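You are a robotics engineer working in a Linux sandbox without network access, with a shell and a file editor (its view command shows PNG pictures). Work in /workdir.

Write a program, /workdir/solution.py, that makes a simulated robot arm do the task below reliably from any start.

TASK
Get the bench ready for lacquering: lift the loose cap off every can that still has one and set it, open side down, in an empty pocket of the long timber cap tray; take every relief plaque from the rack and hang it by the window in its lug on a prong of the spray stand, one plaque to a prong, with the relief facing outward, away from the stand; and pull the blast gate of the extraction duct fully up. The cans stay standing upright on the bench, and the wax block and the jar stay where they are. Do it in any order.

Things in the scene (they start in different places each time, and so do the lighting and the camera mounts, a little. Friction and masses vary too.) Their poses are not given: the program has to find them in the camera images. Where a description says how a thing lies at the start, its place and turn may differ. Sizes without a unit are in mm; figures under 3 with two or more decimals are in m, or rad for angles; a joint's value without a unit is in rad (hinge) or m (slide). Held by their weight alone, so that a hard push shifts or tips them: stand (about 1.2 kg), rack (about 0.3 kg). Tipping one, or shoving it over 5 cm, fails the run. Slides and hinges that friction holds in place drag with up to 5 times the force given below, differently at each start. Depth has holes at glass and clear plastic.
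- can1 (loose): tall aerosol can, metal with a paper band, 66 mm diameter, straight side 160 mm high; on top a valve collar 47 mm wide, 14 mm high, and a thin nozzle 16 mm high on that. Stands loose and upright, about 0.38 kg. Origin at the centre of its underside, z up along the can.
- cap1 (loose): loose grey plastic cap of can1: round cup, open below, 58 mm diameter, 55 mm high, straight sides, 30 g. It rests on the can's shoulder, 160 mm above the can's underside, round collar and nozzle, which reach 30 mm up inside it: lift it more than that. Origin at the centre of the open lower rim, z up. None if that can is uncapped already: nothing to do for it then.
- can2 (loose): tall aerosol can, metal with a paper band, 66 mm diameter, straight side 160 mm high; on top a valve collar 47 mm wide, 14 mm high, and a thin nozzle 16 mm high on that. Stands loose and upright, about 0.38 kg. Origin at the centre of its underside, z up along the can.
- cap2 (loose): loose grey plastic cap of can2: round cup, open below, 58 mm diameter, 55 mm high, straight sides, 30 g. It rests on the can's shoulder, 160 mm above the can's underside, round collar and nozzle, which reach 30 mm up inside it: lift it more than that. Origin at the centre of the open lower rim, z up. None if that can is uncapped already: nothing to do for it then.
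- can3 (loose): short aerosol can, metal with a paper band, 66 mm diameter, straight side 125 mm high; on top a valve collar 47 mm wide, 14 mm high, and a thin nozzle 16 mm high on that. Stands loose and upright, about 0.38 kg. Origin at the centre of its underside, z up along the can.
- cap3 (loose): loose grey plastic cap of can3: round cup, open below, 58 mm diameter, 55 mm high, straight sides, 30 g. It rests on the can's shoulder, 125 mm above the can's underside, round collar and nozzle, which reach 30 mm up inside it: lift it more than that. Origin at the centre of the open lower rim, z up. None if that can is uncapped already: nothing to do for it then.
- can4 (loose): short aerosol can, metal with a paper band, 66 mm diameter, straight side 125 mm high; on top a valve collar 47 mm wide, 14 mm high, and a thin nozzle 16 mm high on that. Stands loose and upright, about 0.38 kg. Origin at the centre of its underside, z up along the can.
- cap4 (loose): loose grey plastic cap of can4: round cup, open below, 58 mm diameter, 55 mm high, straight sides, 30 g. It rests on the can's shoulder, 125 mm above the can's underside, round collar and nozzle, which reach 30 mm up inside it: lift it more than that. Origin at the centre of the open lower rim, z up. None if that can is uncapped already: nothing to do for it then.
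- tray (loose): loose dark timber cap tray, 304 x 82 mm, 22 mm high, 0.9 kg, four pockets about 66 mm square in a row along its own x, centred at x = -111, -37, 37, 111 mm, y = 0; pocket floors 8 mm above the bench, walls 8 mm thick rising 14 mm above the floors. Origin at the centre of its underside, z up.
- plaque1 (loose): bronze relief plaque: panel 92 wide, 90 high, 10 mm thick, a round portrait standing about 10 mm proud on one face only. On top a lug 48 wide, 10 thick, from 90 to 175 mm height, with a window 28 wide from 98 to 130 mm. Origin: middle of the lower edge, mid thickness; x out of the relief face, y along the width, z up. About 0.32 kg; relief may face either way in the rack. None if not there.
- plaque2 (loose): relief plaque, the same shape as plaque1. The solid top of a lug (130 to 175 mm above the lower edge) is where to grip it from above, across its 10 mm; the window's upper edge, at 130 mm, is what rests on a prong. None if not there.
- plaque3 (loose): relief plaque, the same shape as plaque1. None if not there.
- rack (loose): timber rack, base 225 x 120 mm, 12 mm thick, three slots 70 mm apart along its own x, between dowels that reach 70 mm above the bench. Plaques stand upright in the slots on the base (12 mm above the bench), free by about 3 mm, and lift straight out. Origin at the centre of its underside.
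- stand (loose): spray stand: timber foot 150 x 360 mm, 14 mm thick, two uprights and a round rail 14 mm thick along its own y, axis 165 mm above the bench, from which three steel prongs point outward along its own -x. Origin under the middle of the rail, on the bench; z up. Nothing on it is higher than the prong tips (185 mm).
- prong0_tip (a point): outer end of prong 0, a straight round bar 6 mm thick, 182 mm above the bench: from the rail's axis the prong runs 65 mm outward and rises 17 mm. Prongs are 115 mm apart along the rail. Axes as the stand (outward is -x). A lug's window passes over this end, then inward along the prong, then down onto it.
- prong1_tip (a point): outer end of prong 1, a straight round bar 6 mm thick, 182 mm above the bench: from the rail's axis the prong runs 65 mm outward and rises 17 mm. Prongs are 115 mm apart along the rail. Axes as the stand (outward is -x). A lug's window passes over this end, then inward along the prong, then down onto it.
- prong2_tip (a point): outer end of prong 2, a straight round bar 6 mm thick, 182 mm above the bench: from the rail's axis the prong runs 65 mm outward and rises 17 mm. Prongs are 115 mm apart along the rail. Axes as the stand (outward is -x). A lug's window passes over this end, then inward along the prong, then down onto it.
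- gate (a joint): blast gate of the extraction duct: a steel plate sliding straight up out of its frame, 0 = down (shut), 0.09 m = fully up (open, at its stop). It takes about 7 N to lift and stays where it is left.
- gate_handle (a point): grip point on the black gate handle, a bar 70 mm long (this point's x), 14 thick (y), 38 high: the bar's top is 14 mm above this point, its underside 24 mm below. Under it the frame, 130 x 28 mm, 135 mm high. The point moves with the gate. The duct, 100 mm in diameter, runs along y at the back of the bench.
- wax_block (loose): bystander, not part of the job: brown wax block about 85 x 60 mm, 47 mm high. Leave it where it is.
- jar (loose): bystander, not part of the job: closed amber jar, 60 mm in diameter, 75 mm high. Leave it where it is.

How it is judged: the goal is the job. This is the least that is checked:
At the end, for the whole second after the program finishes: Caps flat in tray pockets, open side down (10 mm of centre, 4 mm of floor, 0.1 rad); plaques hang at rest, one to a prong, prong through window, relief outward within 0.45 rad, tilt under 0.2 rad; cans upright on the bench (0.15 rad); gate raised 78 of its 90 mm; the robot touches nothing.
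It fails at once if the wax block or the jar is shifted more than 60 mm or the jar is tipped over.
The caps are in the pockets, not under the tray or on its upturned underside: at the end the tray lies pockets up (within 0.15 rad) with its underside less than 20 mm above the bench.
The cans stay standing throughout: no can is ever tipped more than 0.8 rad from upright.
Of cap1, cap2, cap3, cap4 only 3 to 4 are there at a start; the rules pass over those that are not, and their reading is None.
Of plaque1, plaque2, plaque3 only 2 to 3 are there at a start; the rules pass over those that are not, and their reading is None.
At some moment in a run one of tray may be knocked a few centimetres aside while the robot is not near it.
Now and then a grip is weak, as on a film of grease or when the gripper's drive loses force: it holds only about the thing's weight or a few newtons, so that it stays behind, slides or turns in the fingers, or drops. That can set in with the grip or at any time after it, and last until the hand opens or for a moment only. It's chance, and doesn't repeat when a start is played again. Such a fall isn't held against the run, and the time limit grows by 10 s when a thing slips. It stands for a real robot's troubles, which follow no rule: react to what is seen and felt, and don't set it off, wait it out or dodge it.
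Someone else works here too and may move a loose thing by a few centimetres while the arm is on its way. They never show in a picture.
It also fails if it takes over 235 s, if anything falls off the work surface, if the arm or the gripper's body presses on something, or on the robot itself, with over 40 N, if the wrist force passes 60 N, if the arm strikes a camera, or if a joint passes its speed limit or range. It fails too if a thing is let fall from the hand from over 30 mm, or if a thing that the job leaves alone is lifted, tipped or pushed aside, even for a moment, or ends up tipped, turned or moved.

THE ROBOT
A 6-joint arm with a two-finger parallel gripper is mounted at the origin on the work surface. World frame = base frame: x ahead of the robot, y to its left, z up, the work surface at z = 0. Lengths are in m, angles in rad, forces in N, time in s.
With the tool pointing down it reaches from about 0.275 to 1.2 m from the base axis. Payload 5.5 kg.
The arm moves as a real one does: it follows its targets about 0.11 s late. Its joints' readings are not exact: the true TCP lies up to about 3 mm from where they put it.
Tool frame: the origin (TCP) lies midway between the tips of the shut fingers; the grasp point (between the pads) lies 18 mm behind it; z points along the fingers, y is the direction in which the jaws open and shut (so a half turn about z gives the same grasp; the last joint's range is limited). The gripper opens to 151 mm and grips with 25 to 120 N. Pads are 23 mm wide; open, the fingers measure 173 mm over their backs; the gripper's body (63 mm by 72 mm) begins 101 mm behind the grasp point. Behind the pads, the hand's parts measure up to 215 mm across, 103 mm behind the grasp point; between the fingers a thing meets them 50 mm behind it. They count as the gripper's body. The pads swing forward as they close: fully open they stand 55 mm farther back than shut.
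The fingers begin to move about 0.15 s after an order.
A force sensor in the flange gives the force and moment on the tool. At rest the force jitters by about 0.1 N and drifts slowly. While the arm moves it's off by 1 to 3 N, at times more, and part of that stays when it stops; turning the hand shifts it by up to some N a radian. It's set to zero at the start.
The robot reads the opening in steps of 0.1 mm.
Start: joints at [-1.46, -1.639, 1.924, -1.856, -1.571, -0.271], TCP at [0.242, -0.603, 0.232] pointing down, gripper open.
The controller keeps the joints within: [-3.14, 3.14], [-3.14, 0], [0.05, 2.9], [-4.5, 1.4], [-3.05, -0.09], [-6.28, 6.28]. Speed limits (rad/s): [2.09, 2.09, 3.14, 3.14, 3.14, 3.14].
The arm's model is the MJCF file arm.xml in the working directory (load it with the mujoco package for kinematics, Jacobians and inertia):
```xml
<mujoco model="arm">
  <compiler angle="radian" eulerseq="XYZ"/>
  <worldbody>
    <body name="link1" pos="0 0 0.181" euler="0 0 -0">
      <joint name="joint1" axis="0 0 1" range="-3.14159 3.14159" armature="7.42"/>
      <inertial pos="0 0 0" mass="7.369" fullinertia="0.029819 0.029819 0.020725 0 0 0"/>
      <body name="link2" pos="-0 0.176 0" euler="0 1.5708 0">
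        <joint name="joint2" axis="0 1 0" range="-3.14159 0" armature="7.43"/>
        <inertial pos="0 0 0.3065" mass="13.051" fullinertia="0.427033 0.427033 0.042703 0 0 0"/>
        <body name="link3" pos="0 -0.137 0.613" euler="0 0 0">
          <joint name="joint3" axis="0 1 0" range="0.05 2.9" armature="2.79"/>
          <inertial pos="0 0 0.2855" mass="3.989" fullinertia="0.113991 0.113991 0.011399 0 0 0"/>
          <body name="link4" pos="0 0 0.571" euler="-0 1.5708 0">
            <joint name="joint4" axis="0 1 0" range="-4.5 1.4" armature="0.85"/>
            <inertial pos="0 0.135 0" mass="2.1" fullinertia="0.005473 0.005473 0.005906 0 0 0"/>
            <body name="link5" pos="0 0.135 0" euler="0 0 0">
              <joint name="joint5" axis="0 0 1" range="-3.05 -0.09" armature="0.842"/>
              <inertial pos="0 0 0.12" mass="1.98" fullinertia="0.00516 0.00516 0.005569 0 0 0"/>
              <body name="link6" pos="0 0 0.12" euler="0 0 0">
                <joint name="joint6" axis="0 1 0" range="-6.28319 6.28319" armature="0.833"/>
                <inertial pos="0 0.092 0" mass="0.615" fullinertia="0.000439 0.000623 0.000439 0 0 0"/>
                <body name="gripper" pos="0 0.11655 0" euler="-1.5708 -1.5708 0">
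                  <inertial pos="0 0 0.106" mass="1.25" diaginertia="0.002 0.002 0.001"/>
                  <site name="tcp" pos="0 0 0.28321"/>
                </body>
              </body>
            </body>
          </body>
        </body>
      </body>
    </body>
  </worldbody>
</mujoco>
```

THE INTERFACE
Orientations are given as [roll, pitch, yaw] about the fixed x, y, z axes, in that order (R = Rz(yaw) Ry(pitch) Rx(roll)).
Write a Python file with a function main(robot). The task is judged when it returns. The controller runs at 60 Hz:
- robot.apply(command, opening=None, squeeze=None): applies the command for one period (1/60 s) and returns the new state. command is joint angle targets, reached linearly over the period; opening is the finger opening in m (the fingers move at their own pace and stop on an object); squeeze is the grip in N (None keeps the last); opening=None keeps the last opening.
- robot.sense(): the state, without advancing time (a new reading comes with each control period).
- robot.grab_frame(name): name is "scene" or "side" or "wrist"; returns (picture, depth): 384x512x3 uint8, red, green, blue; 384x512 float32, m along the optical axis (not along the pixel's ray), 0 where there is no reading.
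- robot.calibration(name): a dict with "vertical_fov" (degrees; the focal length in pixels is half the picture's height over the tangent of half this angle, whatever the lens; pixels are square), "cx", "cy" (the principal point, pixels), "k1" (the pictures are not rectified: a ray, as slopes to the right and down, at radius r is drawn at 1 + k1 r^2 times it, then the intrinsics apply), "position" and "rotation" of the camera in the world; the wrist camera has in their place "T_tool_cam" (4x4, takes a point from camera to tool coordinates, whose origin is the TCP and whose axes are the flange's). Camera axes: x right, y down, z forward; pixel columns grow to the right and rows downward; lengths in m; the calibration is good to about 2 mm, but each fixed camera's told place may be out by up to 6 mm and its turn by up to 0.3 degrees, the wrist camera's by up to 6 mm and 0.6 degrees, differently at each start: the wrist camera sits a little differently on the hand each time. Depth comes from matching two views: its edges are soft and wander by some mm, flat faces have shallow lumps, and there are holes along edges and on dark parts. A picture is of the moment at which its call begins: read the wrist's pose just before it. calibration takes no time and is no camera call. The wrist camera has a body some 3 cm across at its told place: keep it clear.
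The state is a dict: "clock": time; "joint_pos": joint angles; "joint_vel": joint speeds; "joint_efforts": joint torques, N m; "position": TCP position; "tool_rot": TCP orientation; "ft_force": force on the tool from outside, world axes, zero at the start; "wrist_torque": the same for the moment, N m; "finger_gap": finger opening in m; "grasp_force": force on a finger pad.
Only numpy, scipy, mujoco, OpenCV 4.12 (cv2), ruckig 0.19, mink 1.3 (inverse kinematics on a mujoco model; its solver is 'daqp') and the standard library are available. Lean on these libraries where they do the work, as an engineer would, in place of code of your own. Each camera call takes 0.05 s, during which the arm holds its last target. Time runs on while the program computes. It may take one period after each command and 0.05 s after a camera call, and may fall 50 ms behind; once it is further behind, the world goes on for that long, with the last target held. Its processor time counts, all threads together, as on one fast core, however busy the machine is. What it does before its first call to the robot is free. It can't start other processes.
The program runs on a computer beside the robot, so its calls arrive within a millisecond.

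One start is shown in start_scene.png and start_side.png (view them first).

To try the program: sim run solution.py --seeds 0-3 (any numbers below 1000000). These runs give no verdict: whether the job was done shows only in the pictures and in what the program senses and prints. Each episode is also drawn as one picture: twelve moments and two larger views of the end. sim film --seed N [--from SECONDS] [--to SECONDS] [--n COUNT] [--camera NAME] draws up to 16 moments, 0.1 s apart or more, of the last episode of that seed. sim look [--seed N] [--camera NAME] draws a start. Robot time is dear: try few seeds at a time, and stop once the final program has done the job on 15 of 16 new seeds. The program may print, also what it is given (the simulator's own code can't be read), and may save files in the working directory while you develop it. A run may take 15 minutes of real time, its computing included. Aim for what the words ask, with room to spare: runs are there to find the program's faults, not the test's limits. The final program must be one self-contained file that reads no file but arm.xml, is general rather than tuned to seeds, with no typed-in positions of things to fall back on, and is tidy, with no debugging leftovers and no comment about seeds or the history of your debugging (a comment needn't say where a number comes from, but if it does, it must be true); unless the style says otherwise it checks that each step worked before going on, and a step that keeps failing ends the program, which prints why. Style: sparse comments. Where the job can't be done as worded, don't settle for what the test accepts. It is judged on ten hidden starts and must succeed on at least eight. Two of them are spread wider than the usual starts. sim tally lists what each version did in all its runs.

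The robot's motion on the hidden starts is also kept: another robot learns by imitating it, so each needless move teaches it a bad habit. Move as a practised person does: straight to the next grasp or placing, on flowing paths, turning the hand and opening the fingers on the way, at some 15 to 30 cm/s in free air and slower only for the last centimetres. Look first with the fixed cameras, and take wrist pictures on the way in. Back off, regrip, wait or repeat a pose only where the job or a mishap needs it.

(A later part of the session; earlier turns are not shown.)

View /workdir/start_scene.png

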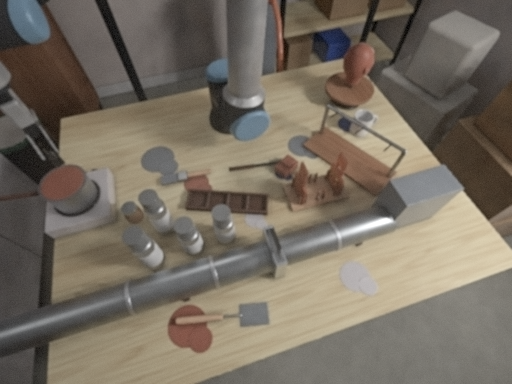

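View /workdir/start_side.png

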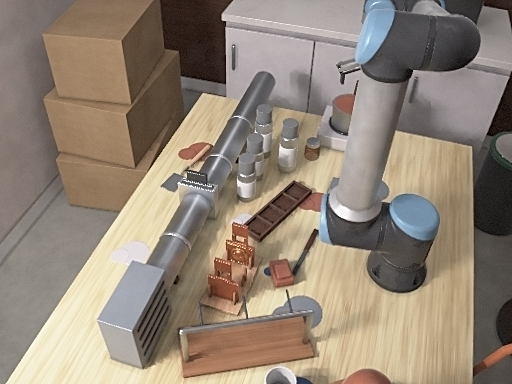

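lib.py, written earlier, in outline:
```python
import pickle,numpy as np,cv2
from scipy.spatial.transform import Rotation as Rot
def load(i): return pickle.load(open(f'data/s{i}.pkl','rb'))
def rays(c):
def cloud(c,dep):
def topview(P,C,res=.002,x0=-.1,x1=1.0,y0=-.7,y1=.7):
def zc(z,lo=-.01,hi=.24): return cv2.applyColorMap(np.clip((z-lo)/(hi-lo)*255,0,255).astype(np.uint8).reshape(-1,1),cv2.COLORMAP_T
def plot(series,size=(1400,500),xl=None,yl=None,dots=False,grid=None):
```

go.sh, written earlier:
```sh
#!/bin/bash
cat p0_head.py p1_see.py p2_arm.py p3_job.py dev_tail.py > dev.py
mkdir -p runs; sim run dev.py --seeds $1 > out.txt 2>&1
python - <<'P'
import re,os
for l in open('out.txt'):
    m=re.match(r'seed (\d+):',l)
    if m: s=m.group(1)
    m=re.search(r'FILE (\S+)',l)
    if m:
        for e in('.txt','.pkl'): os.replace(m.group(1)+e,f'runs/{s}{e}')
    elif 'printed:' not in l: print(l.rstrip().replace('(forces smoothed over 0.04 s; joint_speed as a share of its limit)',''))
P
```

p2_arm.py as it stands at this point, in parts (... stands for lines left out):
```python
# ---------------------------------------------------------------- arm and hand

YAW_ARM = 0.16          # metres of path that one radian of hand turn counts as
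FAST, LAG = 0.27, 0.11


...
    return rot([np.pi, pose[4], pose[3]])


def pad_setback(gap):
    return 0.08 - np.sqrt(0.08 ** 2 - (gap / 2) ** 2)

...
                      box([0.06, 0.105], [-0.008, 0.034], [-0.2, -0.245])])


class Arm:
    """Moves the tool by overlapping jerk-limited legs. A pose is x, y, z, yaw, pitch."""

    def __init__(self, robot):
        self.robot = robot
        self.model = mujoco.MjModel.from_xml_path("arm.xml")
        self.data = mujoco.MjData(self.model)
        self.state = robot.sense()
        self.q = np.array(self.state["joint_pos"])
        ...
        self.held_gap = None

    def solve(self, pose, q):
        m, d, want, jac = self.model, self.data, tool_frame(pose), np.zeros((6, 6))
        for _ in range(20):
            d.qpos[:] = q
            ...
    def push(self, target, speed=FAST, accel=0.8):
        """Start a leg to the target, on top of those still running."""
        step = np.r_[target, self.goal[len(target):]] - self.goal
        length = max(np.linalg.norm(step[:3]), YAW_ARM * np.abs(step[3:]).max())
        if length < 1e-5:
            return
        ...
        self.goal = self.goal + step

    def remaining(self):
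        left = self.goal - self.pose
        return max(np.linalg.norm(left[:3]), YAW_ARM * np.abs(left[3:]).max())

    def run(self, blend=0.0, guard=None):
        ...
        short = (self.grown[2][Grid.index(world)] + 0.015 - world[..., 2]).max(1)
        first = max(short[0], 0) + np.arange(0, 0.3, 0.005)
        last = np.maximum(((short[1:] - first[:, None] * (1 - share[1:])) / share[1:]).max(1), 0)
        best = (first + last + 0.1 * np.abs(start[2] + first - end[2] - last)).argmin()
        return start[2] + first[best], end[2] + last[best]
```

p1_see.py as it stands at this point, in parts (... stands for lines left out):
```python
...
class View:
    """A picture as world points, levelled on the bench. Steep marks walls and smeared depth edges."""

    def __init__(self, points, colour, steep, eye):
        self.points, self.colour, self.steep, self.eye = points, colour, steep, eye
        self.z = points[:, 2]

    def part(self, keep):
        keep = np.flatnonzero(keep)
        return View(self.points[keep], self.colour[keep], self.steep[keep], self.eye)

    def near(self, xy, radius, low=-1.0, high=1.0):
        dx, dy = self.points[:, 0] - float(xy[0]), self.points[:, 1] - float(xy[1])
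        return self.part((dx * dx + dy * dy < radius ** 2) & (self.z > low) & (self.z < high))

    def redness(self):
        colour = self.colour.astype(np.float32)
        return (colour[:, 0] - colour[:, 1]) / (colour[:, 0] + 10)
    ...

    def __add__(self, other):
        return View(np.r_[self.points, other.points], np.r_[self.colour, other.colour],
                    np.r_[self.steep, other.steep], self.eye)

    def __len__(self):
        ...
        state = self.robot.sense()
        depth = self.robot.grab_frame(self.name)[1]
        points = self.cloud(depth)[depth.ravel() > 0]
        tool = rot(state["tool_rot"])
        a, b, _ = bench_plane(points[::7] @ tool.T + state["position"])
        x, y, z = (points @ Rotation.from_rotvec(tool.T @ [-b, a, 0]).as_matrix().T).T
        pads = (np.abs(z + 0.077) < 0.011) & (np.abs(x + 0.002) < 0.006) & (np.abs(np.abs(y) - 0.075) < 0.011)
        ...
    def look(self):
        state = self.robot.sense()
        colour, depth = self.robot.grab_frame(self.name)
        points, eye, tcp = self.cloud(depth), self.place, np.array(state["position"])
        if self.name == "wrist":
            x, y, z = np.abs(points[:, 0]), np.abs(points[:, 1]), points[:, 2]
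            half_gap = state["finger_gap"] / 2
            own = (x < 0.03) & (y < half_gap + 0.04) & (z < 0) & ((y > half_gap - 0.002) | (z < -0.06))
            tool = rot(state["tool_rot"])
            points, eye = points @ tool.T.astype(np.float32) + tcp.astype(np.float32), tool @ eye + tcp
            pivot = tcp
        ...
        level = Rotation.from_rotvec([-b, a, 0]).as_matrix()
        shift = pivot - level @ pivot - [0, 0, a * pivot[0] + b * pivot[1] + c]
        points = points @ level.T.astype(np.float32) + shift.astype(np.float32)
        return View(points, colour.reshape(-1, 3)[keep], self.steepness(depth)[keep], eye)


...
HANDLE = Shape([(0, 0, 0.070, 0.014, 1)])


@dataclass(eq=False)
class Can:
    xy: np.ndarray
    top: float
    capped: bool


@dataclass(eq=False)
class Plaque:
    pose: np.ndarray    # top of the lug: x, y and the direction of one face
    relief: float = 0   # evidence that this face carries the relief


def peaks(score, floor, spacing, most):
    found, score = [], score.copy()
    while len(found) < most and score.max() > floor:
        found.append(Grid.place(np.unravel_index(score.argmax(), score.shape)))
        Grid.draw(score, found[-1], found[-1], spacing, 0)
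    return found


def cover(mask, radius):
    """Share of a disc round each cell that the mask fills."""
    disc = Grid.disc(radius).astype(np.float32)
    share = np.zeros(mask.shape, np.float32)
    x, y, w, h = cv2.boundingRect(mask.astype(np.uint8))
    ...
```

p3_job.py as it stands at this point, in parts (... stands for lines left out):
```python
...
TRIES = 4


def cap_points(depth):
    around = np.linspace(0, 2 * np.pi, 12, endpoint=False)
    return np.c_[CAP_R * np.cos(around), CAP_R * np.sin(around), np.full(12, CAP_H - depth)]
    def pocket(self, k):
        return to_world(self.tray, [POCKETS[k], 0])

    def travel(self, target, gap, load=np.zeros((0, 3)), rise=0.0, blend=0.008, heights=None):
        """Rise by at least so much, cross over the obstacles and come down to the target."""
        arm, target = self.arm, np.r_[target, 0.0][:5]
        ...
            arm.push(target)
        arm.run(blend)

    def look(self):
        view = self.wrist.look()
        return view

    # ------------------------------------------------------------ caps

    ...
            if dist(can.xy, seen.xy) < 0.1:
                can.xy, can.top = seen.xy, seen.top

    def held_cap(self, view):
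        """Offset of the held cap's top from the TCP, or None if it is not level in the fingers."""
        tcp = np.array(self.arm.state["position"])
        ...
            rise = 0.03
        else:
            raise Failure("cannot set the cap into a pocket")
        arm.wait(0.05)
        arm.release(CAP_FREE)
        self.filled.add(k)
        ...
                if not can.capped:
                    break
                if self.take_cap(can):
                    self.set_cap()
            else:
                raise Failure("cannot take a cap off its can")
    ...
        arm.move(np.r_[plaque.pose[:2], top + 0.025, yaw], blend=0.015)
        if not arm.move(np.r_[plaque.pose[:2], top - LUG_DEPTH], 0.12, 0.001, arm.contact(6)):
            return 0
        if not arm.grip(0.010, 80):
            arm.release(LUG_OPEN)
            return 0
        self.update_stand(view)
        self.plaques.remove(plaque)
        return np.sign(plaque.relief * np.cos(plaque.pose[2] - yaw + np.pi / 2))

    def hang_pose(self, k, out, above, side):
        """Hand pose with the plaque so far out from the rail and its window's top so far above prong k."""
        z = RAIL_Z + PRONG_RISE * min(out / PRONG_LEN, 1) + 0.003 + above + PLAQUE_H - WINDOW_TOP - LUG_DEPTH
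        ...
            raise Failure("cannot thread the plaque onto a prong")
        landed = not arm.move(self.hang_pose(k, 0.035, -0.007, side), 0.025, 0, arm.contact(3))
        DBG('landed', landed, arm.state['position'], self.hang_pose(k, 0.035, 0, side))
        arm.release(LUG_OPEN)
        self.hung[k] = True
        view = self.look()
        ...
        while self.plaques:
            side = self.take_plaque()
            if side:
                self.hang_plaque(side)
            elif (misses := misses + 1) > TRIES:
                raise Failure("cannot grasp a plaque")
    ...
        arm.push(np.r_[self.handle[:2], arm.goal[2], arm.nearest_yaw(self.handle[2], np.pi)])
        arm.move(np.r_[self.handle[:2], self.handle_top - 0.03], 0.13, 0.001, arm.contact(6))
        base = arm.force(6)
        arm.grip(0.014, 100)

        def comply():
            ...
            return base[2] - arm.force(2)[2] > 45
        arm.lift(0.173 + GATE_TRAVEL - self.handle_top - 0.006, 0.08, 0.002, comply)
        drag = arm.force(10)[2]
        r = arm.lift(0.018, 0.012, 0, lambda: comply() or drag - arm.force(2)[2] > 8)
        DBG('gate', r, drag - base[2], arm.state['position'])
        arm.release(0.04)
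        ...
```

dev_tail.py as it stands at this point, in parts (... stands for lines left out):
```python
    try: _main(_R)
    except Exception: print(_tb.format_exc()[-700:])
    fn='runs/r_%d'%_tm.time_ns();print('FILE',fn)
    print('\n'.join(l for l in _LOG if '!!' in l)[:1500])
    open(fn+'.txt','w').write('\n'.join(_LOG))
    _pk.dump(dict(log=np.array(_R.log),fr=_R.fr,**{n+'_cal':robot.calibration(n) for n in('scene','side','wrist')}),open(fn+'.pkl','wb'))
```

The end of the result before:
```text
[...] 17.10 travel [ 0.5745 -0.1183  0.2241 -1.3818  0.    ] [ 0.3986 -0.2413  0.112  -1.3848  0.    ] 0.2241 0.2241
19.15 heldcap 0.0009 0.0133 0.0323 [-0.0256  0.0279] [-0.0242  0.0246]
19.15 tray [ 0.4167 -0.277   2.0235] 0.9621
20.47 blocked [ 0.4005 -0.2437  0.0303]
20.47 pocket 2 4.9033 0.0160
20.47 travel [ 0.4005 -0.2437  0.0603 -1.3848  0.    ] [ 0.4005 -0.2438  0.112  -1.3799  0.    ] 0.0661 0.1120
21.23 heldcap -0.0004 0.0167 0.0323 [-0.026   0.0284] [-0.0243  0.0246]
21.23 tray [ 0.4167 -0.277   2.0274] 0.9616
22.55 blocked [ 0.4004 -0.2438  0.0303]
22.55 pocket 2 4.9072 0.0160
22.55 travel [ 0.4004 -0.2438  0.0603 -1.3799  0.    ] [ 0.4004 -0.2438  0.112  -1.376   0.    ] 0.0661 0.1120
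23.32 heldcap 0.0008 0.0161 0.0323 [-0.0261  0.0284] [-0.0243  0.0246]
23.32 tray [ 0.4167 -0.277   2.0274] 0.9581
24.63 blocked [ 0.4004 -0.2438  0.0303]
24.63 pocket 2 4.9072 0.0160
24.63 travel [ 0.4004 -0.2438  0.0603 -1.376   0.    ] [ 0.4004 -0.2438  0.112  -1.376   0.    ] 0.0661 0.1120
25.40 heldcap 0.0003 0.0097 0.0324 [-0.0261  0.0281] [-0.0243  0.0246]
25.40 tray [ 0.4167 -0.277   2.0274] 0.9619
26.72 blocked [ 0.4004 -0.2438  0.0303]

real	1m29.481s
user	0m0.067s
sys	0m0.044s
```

```bash
cd /workdir; cat > pl.py <<'E'
import sys
from lib import *
d=pickle.load(open(f'runs/{sys.argv[1]}.pkl','rb'));L=d['log']
if len(sys.argv)>2: L=L[(L[:,0]>float(sys.argv[2]))&(L[:,0]<float(sys.argv[3]))]
t=L[:,0];v=np.r_[0,np.linalg.norm(np.diff(L[:,1:4],axis=0),axis=1)/np.diff(t)]
cv2.imwrite('pics/l.png',np.vstack([plot([(t,L[:,i]) for i in (7,8,9)],(1900,330)),plot([(t,L[:,3]),(t,v)],(1900,300)),plot([(t,L[:,10]*1e3),(t,L[:,11])],(1900,280))]))
E
cat > fr.py <<'E'
import sys
from lib import *
d=pickle.load(open(f'runs/{sys.argv[1]}.pkl','rb'));ims=[]
for n,s,(im,dep) in d['fr']:
    if not float(sys.argv[2])<=s['clock']<=float(sys.argv[3]): continue
    c=d[n+'_cal']
    if n=='wrist':
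        R=Rot.from_euler('xyz',s['tool_rot']).as_matrix();T=c['T_tool_cam'];P=((rays(c)*dep[...,None])@T[:3,:3].T+T[:3,3])@R.T+s['position']
    else: P=cloud(c,dep)
    z=zc(P[...,2],hi=.25);z[dep==0]=0;im=im[...,::-1].copy();cv2.putText(im,'%.2f'%s['clock'],(5,20),0,.7,(0,255,255),2)
    ims+=[im]+([z] if len(sys.argv)>4 else [])
ims=ims[:16]
while len(ims)%4: ims.append(ims[0]*0)
cv2.imwrite('pics/f.png',np.vstack([np.hstack(ims[k:k+4]) for k in range(0,len(ims),4)]))
E
python pl.py 0; python fr.py 0 0 22
```

View /workdir/pics/l.png

View /workdir/pics/f.png

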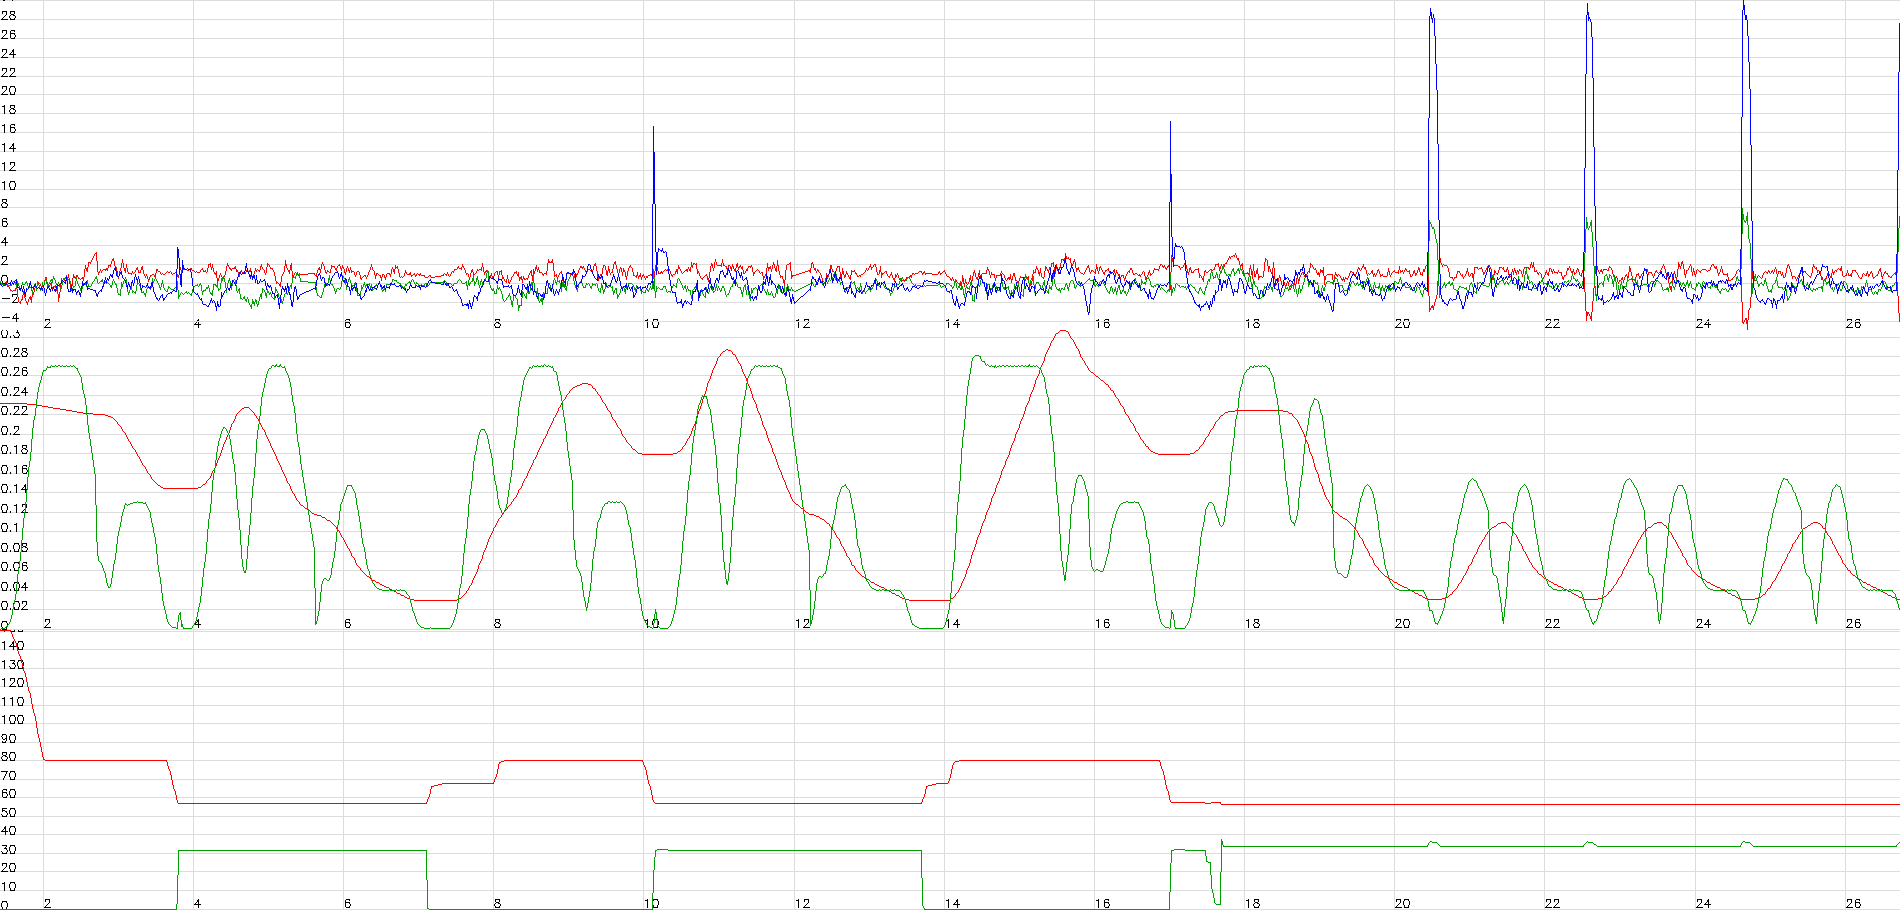

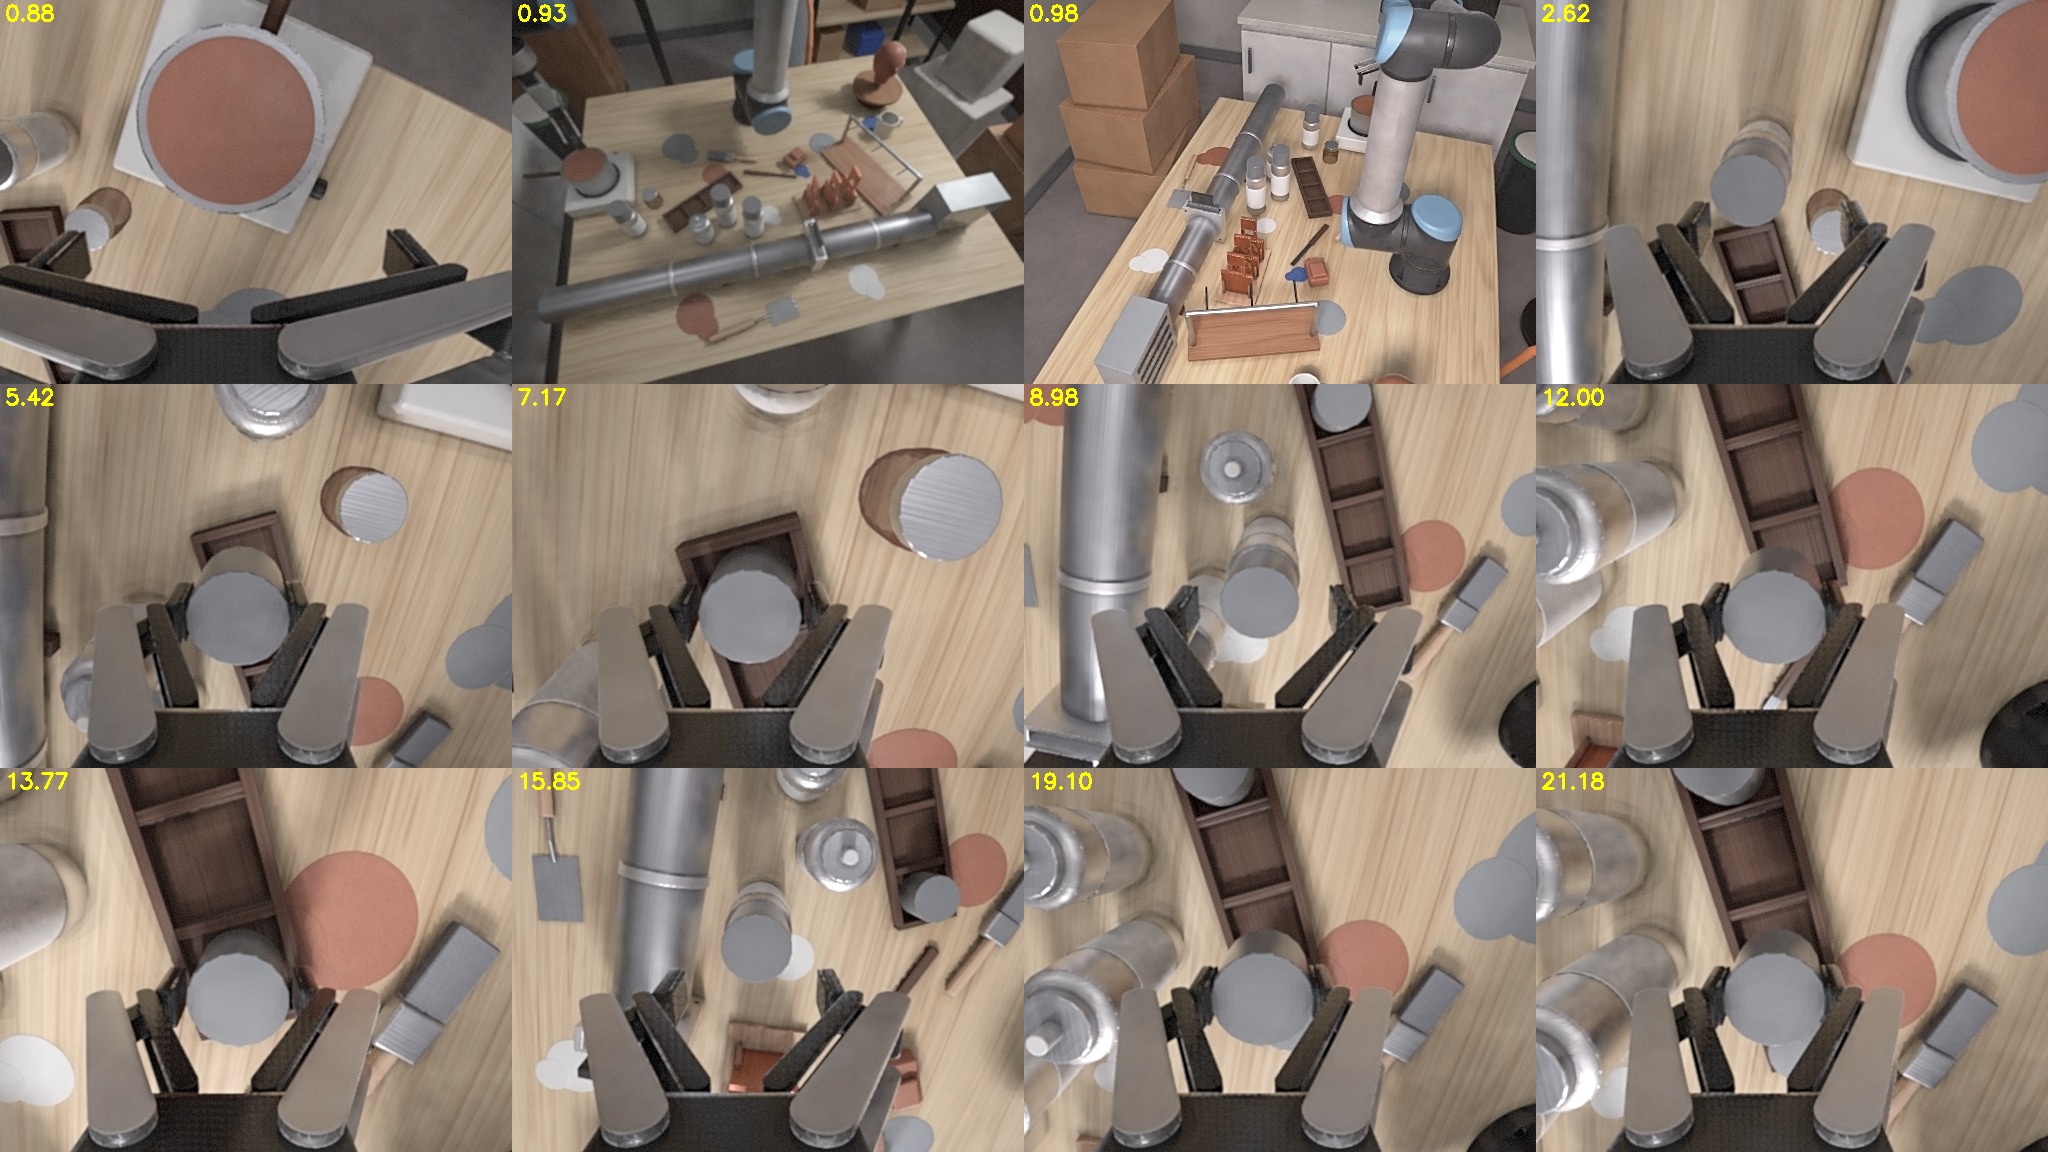

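```bash
cd /workdir; cat > ed.py <<'E'
class F:
    def __init__(s,f): s.f=f;s.s=open(f).read()
    def rep(s,a,b):
        assert a in s.s,a
        s.s=s.s.replace(a,b)
    def between(s,a,b,new):
        i=s.s.index(a);j=s.s.index(b,i) if b else len(s.s);s.s=s.s[:i]+new+s.s[j:]
    def __enter__(s): return s
    def __exit__(s,t,*a):
        if t is None: open(s.f,'w').write(s.s)
E
python - <<'E'
from ed import F
with F('p2_arm.py') as f:
    f.rep('FAST, LAG = 0.27, 0.11','FAST = 0.27\nMODEL = mujoco.MjModel.from_xml_path("arm.xml")')
    f.rep('''        self.model = mujoco.MjModel.from_xml_path("arm.xml")
        self.data = mujoco.MjData(self.model)''','        self.data = mujoco.MjData(MODEL)')
    f.rep('self.model, self.data','MODEL, self.data')
    f.between('        best = (first + last',None,'''        first, last = start[2] + first, end[2] + last
        length = first + last + np.hypot(dist(start, end), last - first)
        best = (length + 3 * np.maximum(first, last)).argmin()
        return first[best], last[best]

    def rounding(self, before, corner, after, points, most):
        """How early the turn at a corner may begin."""
        share = np.linspace(0, 1, 7)[1:-1, None]
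        for blend in (0.1, 0.07, 0.045):
            a, b = (corner + (end - corner) * min(1, blend / max(leg_length(end - corner), 1e-6))
                    for end in (before, after))
            curve = (1 - share) ** 2 * a + 2 * share * (1 - share) * corner + share ** 2 * b
            if blend <= most and self.clearance(curve, points).min() > 0.006:
                return blend
        return 0.025


''')
    f.rep('length = max(np.linalg.norm(step[:3]), YAW_ARM * np.abs(step[3:]).max())','length = leg_length(step)')
    f.rep('''        left = self.goal - self.pose
        return max(np.linalg.norm(left[:3]), YAW_ARM * np.abs(left[3:]).max())''','        return leg_length(self.goal - self.pose)')
    f.rep('def pad_setback','''def leg_length(step):
    return max(np.linalg.norm(step[:3]), YAW_ARM * np.abs(step[3:]).max())


def pad_setback''')
    f.rep('class Arm:','''@dataclass
class Hold:
    """How a thing lies in the hand."""
    top: np.ndarray         # middle of its top, in the tool frame
    outline: np.ndarray     # its lower outline from there, when upright and the hand's yaw is 0
    pitch: float = 0.0      # hand pitch at which it is upright
    facing: float = 0.0     # heading of a plaque's relief less the hand's yaw

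    def pose(self, top, yaw):
        pose = np.r_[top, yaw, self.pitch]
        pose[:3] -= tool_frame(pose) @ self.top
        return pose

    def points(self):
        return self.top + self.outline @ rot([np.pi, self.pitch, 0])


class Arm:''')
with F('p1_see.py') as f:
    f.rep('''    def __init__(self, points, colour, steep, eye):
        self.points, self.colour, self.steep, self.eye = points, colour, steep, eye''','''    def __init__(self, points, colour, steep, eye, hand):
        self.points, self.colour, self.steep, self.eye, self.hand = points, colour, steep, eye, hand''')
    f.rep('self.steep[keep], self.eye)','self.steep[keep], self.eye, self.hand)')
    f.rep('other.steep], self.eye)','other.steep], self.eye, self.hand)')
    f.rep('self.steepness(depth)[keep], eye)','self.steepness(depth)[keep], eye, (tcp, tool))')
    f.rep('''            tool = rot(state["tool_rot"])
            points, eye''','''            points, eye''')
    f.rep('''np.array(state["position"])
        if self.name''','''np.array(state["position"])
        tool = rot(state["tool_rot"])
        if self.name''')
    f.rep('''    def redness(self):''','''    def in_tool(self):
        return (self.points - self.hand[0]) @ self.hand[1]

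    def redness(self):''')
with F('p3_job.py') as f:
    f.between('def cap_points','class Job','''RING = np.array([heading(angle) for angle in np.arange(12) * np.pi / 6])
CAP_OUTLINE = np.c_[CAP_R * RING, np.full(12, -CAP_H)]
PLAQUE_OUTLINE = np.r_[box([-0.005, 0.005], np.linspace(-0.046, 0.046, 9), [-PLAQUE_H]),
                       box([0.014], [-0.02, 0.02], [0.02 - PLAQUE_H])]


def plaque_hold(top, pitch, facing):
    return Hold(top, PLAQUE_OUTLINE @ rot([0, 0, facing]).T, pitch, facing)


def check_cap_hold(view, hold):
    """Correct the hold for sliding and turning in the fingers."""
    tcp, tool = view.hand
    view = view.near(tcp + tool @ hold.top, 0.05, tcp[2] - 0.03)
    view = view.part(~view.steep & (view.saturation() < 0.25))
    upright = rot([np.pi, hold.pitch, 0])
    x, y, z = ((view.in_tool() - hold.top) @ upright.T).T
    middle = (np.abs(y) < 0.008) & (np.abs(x) < 0.042) & (np.abs(z) < 0.03)
    core = middle & (np.abs(x) < 0.012)
    if core.sum() < 60:
        return
    slope, drop = np.polyfit(x[core], z[core], 1)
    front = np.percentile(x[middle & (np.abs(z - slope * x - drop) < 0.002)], 99.5)
    centre = front - (CAP_R - 0.0006) / np.hypot(1, slope)
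    DBG('caphold', slope, drop, centre)
    hold.top = hold.top + np.array([centre, 0, drop + slope * centre]) @ upright
    if abs(slope) > 0.04:
        hold.pitch += np.arctan(slope)


def check_plaque_hold(view, hold):
    view = view.near(view.hand[0], 0.08, view.hand[0][2] - 0.12)
    view = view.part(~view.steep & (view.redness() > 0.15))
    x, y, z = (view.in_tool() - hold.top).T
    m = (abs(y) < .005) & (abs(z - .085) < .02) & (x > .024) & (x < .06)
    t = (abs(y) < .005) & (abs(z) < .025) & (abs(x) < .04)
    if m.sum() > 10:
        DBG('shoulder', m.sum(), np.median(z[m]), np.percentile(x[m], 98))
    if t.sum() > 10:
        DBG('lugtop', t.sum(), np.median(z[t]), np.percentile(x[t], [2, 98]))


''')
    f.between('    def travel','    def look','''    def travel(self, target, gap, hold=None, rise=0.0, blend=0.008, heights=None):
        """Rise straight by so much, cross over the obstacles and come down to the target."""
        arm, target, heights = self.arm, np.r_[target, 0.0][:5], heights or self.obstacles()
        start = arm.goal.copy()
        points = np.r_[hand_points(gap), hold.points()] if hold else hand_points(gap)
        first, last = start + [0, 0, rise, 0, 0], target.copy()
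        first[2], last[2] = heights.route(first, last, points)
        DBG('travel', start, target, first[2], last[2])
        if first[2] > start[2] + 0.001:
            arm.move(first, blend=heights.rounding(start, first, last, points, first[2] - start[2] - rise + 0.02))
        if not hold:
            arm.opening = gap
        arm.push(last)
        if last[2] > target[2] + 0.001:
            arm.run(heights.rounding(first, last, target, points, last[2] - target[2] + 0.02))
            arm.push(target)
        arm.run(blend)

''')
    f.rep('''        view = self.wrist.look()
        return view''','''        view = self.wrist.look()
        self.arm.tick()
        return view''')
    f.between('    def held_cap','        arm.wait(0.05)','''    def set_cap(self, hold):
        arm = self.arm
        rise = 0.042

        def above(height):
            return hold.pose(np.r_[self.pocket(k), POCKET_FLOOR + CAP_H + height], yaw)

        for _ in range(TRIES):
            heights = self.obstacles()
            k, yaw = self.choose_pocket(heights, arm.goal)
            aim = self.pocket(k)
            self.travel(above(0.085), 2 * CAP_R, hold, rise, 0.012, heights)
            rise = 0.0
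            view = self.look()
            check_cap_hold(view, hold)
            arm.tick()
            if not self.update_tray(view) or dist(aim, self.pocket(k)) > 0.012:
                continue
            arm.move(above(0.024), 0.15, 0.008)
            if arm.move(above(0.0025), 0.04, 0, arm.contact(4)):
                break
            DBG('!! blocked', arm.state['position'])
            if arm.state["position"][2] < above(0.008)[2]:
                break
            rise = 0.03
        else:
            raise Failure("cannot set the cap into a pocket")
''')
    f.rep('self.set_cap()','''try:
                        self.set_cap(Hold(np.array([0, 0, -CAP_DEPTH]), CAP_OUTLINE))
                    except Slipped:
                        self.slipped('cap')''')
    f.rep('    def look(self):','''    def slipped(self, what):
        DBG('!! slipped', what, self.arm.state['position'])
        self.arm.run()
        self.arm.wait(1.5)
        self.look(), self.scene.look(), self.side.look()
        self.arm.lift(0.08)
        self.look()

    def look(self):''')
    f.rep('arm.grip(0.010, 80)','arm.grip(0.010, 45)')
    f.between('    def hang_pose','        arm.release(LUG_OPEN)\n        self.hung','''    def hang_pose(self, hold, k, out, above):
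        """Hand pose with the plaque so far out from the rail and its window's top so far above prong k."""
        z = RAIL_Z + PRONG_RISE * min((out + 0.005) / PRONG_LEN, 1) + 0.003 + above + PLAQUE_H - WINDOW_TOP
        yaw = self.arm.nearest_yaw(self.stand[2] + np.pi - hold.facing)
        return hold.pose(np.r_[to_world(self.stand, [-out, PRONGS[k]]), z], yaw)

    def hang_plaque(self, hold):
        arm = self.arm
        k = min(set(range(3)) - set(self.hung), key=lambda k: dist(self.hang_pose(hold, k, 0.1, 0), arm.goal))
        rise = 0.07
        for _ in range(TRIES):
            aim = self.hang_pose(hold, k, 0.11, 0.025)
            self.travel(aim, 0.01, hold, rise)
            rise = 0.0
            view = self.look()
            check_plaque_hold(view, hold)
            if not self.update_stand(view):
                continue
            arm.move(self.hang_pose(hold, k, 0.08, 0.012), 0.12, 0.012)
            if arm.move(self.hang_pose(hold, k, 0.035, 0.012), 0.07, 0.004, arm.contact(4, 4)):
                break
            DBG('!! blocked', arm.state['position'])
            arm.move(self.hang_pose(hold, k, 0.085, 0.012), 0.1)
        else:
            raise Failure("cannot thread the plaque onto a prong")
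        arm.move(self.hang_pose(hold, k, 0.035, 0.004), 0.04, 0.002)
        landed = not arm.move(self.hang_pose(hold, k, 0.035, -0.006), 0.01, 0, arm.contact(3))
        DBG('landed', landed, arm.state['position'] - self.hang_pose(hold, k, 0.035, 0)[:3])
''')
    f.rep('''                self.hang_plaque(side)''','''                try:
                    self.hang_plaque(plaque_hold(np.array([0, 0, -LUG_DEPTH]), 0.0, -side * np.pi / 2))
                except Slipped:
                    self.slipped('plaque')''')
    f.rep('arm.lift(0.018, 0.012, 0','arm.lift(0.014, 0.005, 0')
    f.rep('arm.grip(0.014, 100)','arm.grip(0.014, 70)')
with F('dev_tail.py') as f:
    f.rep("    print('\\n'.join(l for","""    L=np.array(_R.log);held=False
    for i in range(1,len(L)):
        if L[i,15]==0 and L[i-1,15]==0 and L[i-1,11]>.6*L[i,16]>=L[i,11]:
            j=i
            while j<len(L)-1 and L[j,11]<=.6*L[j,16] and L[j,15]==0: j+=1
            _LOG.append('%.2f !! weak for %.2f min %.1f gap %.4f'%(L[i,0],L[j,0]-L[i,0],L[i:j+1,11].min(),L[i,10]))
    print('\\n'.join(l for""")
E
time ./go.sh 0-3; cat runs/0.txt | cut -c1-260
```

```text
seed 0: ran (59.26 s, 2.26 s of it while the program computed)
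  peaks : {'wrist_N': 25.37, 'joint_speed': 0.58}; upsets: ['tray knocked at 40.4 s']
    24.08 !! slipped plaque [0.521  0.2415 0.1932]
    23.68 !! weak for 3.77 min 0.0 gap 0.0092
seed 1: ran (25.41 s, 2.52 s of it while the program computed)
  peaks : {'wrist_N': 6.38, 'joint_speed': 0.35}
    Stopped: cannot make out a plaque in the rack
seed 2: stopped at 13.20 s: the force at the wrist passed 60 N (13.2 s, 2.25 s of it while the program computed)
  peaks : {'wrist_N': 61.5, 'joint_speed': 0.25}; upsets: ['tray was moved 19 mm at 6.9 s']
seed 3: ran (51.11 s, 2.38 s of it while the program computed)
  peaks : {'wrist_N': 25.98, 'joint_speed': 0.57}; upsets: ['tray was moved 25 mm at 6.0 s', 'tray knocked at 32.6 s']
seed 0 drawn, picture: /workdir/pics/film_22_0.png
seed 1 drawn, picture: /workdir/pics/film_22_1.png
seed 2 drawn, picture: /workdir/pics/film_22_2.png
seed 3 drawn, picture: /workdir/pics/film_22_3.png
4 run
1.92 survey [Can(xy=array([ 0.4746, -0.5155]), top=0.1816735714673996, capped=True), Can(xy=array([ 0.5747, -0.1159]), top=0.21589097380638123, capped=True), Can(xy=array([ 0.515 , -0.2012]), top=0.21551650762557983, capped=True), Can(xy=array([ 0.5559, -0.286
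1.92 graspyaw -1.1890 0.0160
1.92 travel [ 0.2422 -0.6032  0.232  -1.189   0.    ] [ 0.4746 -0.5155  0.2217 -1.189   0.    ] 0.2320 0.2217
3.20 can Can(xy=array([ 0.4746, -0.5155]), top=0.1816735714673996, capped=True) Can(xy=array([ 0.4762, -0.5204]), top=0.1801309883594513, capped=True)
4.42 grip 0.0575 31.9884
4.42 tray [ 0.4194 -0.2761  2.0381] 0.9066
4.42 pocket 0 5.1797 0.0160
4.42 travel [ 0.4762 -0.5204  0.1441 -1.189   0.    ] [ 0.4694 -0.3752  0.112  -1.1035  0.    ] 0.1891 0.1891
6.06 caphold -0.0034 -0.0002 -0.0008
6.08 tray [ 0.4176 -0.2758  2.0264] 0.9488
7.80 placed 0.0629 (array([ 0.4669, -0.3755]), 0.028618451260840002) [ 0.4664 -0.3755]
7.80 graspyaw -1.1035 0.0160
7.80 travel [ 0.4668 -0.3762  0.0297 -1.1035  0.    ] [ 0.515  -0.2012  0.2555 -1.1035  0.    ] 0.1447 0.2555
9.23 can Can(xy=array([ 0.515 , -0.2012]), top=0.21551650762557983, capped=True) Can(xy=array([ 0.5134, -0.203 ]), top=0.2151990830898285, capped=True)
10.43 grip 0.0570 31.8272
10.43 can Can(xy=array([ 0.5747, -0.1159]), top=0.21589097380638123, capped=True) None
10.43 can Can(xy=array([ 0.5559, -0.2868]), top=0.13984830677509308, capped=False) Can(xy=array([ 0.5537, -0.2889]), top=0.1388675421476364, capped=False)
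10.43 tray [ 0.4163 -0.2756  2.0264] 0.9226
10.43 pocket 2 5.1680 0.0160
10.43 travel [ 0.5134 -0.203   0.1792 -1.1035  0.    ] [ 0.4    -0.2424  0.112  -1.1152  0.    ] 0.2242 0.2242
11.83 caphold -0.0022 -0.0002 -0.0008
11.85 tray [ 0.4165 -0.2772  2.0225] 0.9548
13.47 placed 0.0629 (array([ 0.4006, -0.244 ]), 0.028633088008526538) [ 0.4003 -0.2439]
13.47 graspyaw -0.7225 0.0160
13.47 travel [ 0.4006 -0.2445  0.0297 -1.1152  0.    ] [ 0.5747 -0.1159  0.2559 -0.7225  0.    ] 0.1797 0.2559
15.13 can Can(xy=array([ 0.5747, -0.1159]), top=0.21589097380638123, capped=True) Can(xy=array([ 0.5749, -0.1184]), top=0.21525709331035614, capped=True)
16.33 grip 0.0572 31.9603
16.33 can Can(xy=array([ 0.5134, -0.203 ]), top=0.1741990830898285, capped=False) Can(xy=array([ 0.5119, -0.2024]), top=0.17380572855472565, capped=False)
16.33 can Can(xy=array([ 0.5537, -0.2889]), top=0.1388675421476364, capped=False) Can(xy=array([ 0.5533, -0.2889]), top=0.13869015872478485, capped=False)
16.33 tray [ 0.415  -0.2753  2.0313] 0.7891
16.33 pocket 3 5.6965 0.0160
16.33 travel [ 0.5749 -0.1184  0.1793 -0.7225  0.    ] [ 0.3657 -0.1759  0.112  -0.5867  0.    ] 0.2243 0.2243
18.12 caphold 0.0021 -0.0002 -0.0004
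18.13 tray [ 0.4155 -0.2772  2.0245] 0.9594
19.75 placed 0.0629 (array([ 0.3667, -0.177 ]), 0.028742852754559227) [ 0.3669 -0.1774]
19.75 travel [ 0.3672 -0.1776  0.0297 -0.5867  0.    ] [0.5187 0.2044 0.237  0.053  0.    ] 0.1209 0.2370
22.02 plaques [Plaque(pose=array([0.5212, 0.2415, 1.6227]), relief=-1.0), Plaque(pose=array([0.5275, 0.1056, 1.6055]), relief=1.0), Plaque(pose=array([0.5242, 0.1741, 1.6344]), relief=0.0)]
23.52 grip 0.0081 45.7733
23.52 stand [0.4256 0.3861 1.9857] 12 12 1164 1232
23.58 stand [0.4277 0.382  1.946 ] 13 13 1225 1234
23.58 travel [0.5212 0.2415 0.157  0.0519 0.    ] [0.4578 0.2881 0.225  0.3797 0.    ] 0.2300 0.2300
24.08 !! slipped plaque [0.521  0.2415 0.1932]
27.43 travel [0.4578 0.2881 0.31   0.3797 0.    ] [0.5202 0.2379 0.237  0.0636 0.    ] 0.3100 0.2370
28.22 plaques [Plaque(pose=array([0.526 , 0.1047, 1.6068]), relief=1.0), Plaque(pose=array([0.5237, 0.1753, 1.5846]), relief=1.0), Plaque(pose=array([0.5208, 0.2423, 1.6301]), relief=0.0)]
28.22 travel [0.5202 0.2379 0.237  0.0636 0.    ] [0.517  0.3061 0.237  0.0593 0.    ] 0.2370 0.2370
28.85 plaques [Plaque(pose=array([0.5232, 0.1764, 1.6334]), relief=1.0), Plaque(pose=array([0.5224, 0.2435, 1.6148]), relief=-0.6440906163184287)]
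30.45 grip 0.0081 45.5925
30.45 stand [0.4264 0.3859 1.9198] 25 25 1332 1353
30.54 stand [0.4315 0.3865 1.9275] 25 25 1408 1428
30.54 travel [0.5224 0.2435 0.157  0.044  0.    ] [0.4578 0.2881 0.225  0.3797 0.    ] 0.2300 0.2300
31.69 shoulder 194 0.0854 0.0424
31.69 lugtop 224 0.0001 [-0.0223  0.0212]
31.69 stand [0.4264 0.3859 1.9261] 118 118 2924 2990
33.56 landed True [-0.0001 -0.     -0.0004]
33.94 plaques []
33.94 travel [0.4384 0.3531 0.193  0.3553 0.    ] [0.5232 0.1764 0.237  0.0626 0.    ] 0.2389 0.2389
35.36 plaques [Plaque(pose=array([0.5273, 0.1057, 1.607 ]), relief=1.0), Plaque(pose=array([0.5291, 0.1746, 1.6017]), relief=0.0)]
36.73 grip 0.0081 45.6469
36.73 stand [0.4292 0.3828 1.946 ] 34 34 1005 1005
36.73 travel [0.5291 0.1746 0.157  0.0309 0.    ] [ 0.5765  0.3226  0.225  -2.7664  0.    ] 0.2300 0.2300
39.21 shoulder 173 0.0855 0.0391
39.21 lugtop 212 0.0005 [-0.0267  0.0179]
39.21 stand [0.4294 0.3856 1.9387] 97 97 1633 1649
41.01 landed True [-0.0002 -0.0001  0.0007]
41.41 plaques []
41.41 travel [ 0.5491  0.3943  0.1942 -2.7736  0.    ] [ 0.5273  0.1057  0.237  -3.1054  0.    ] 0.2389 0.2389
43.16 plaques [Plaque(pose=array([0.5201, 0.1041, 1.6383]), relief=1.0)]
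44.52 grip 0.0081 45.6923
44.52 stand [0.4305 0.3782 1.9487] 14 14 0 0
44.59 stand [0.448  0.3436 1.7271] 10 10 0 14
44.59 travel [ 0.5201  0.1041  0.157  -3.0741  0.    ] [0.3616 0.2416 0.225  0.368  0.    ] 0.2300 0.2300
47.46 shoulder 135 0.0856 0.0377
47.46 lugtop 219 0.0001 [-0.0262  0.0172]
47.46 stand [0.4268 0.3818 1.9496] 126 126 1778 1793
49.26 landed True [-0.0002 -0.0001  0.0004]
49.66 plaques []
49.66 travel [0.3326 0.3067 0.1939 0.3788 0.    ] [0.6925 0.0504 0.2426 0.     0.    ] 0.2385 0.2426
51.98 handle [ 0.6946  0.0526 -0.0158] 0.1922
53.24 grip 0.0112 70.7844
56.81 gate False -13.7090 [0.6944 0.0527 0.2376]
57.96 handle (array([0.6953, 0.0522, 0.0013]), 0.26664042472839355)
23.68 !! weak for 3.77 min 0.0 gap 0.0092

real	2m34.132s
user	0m0.068s
sys	0m0.024s
```

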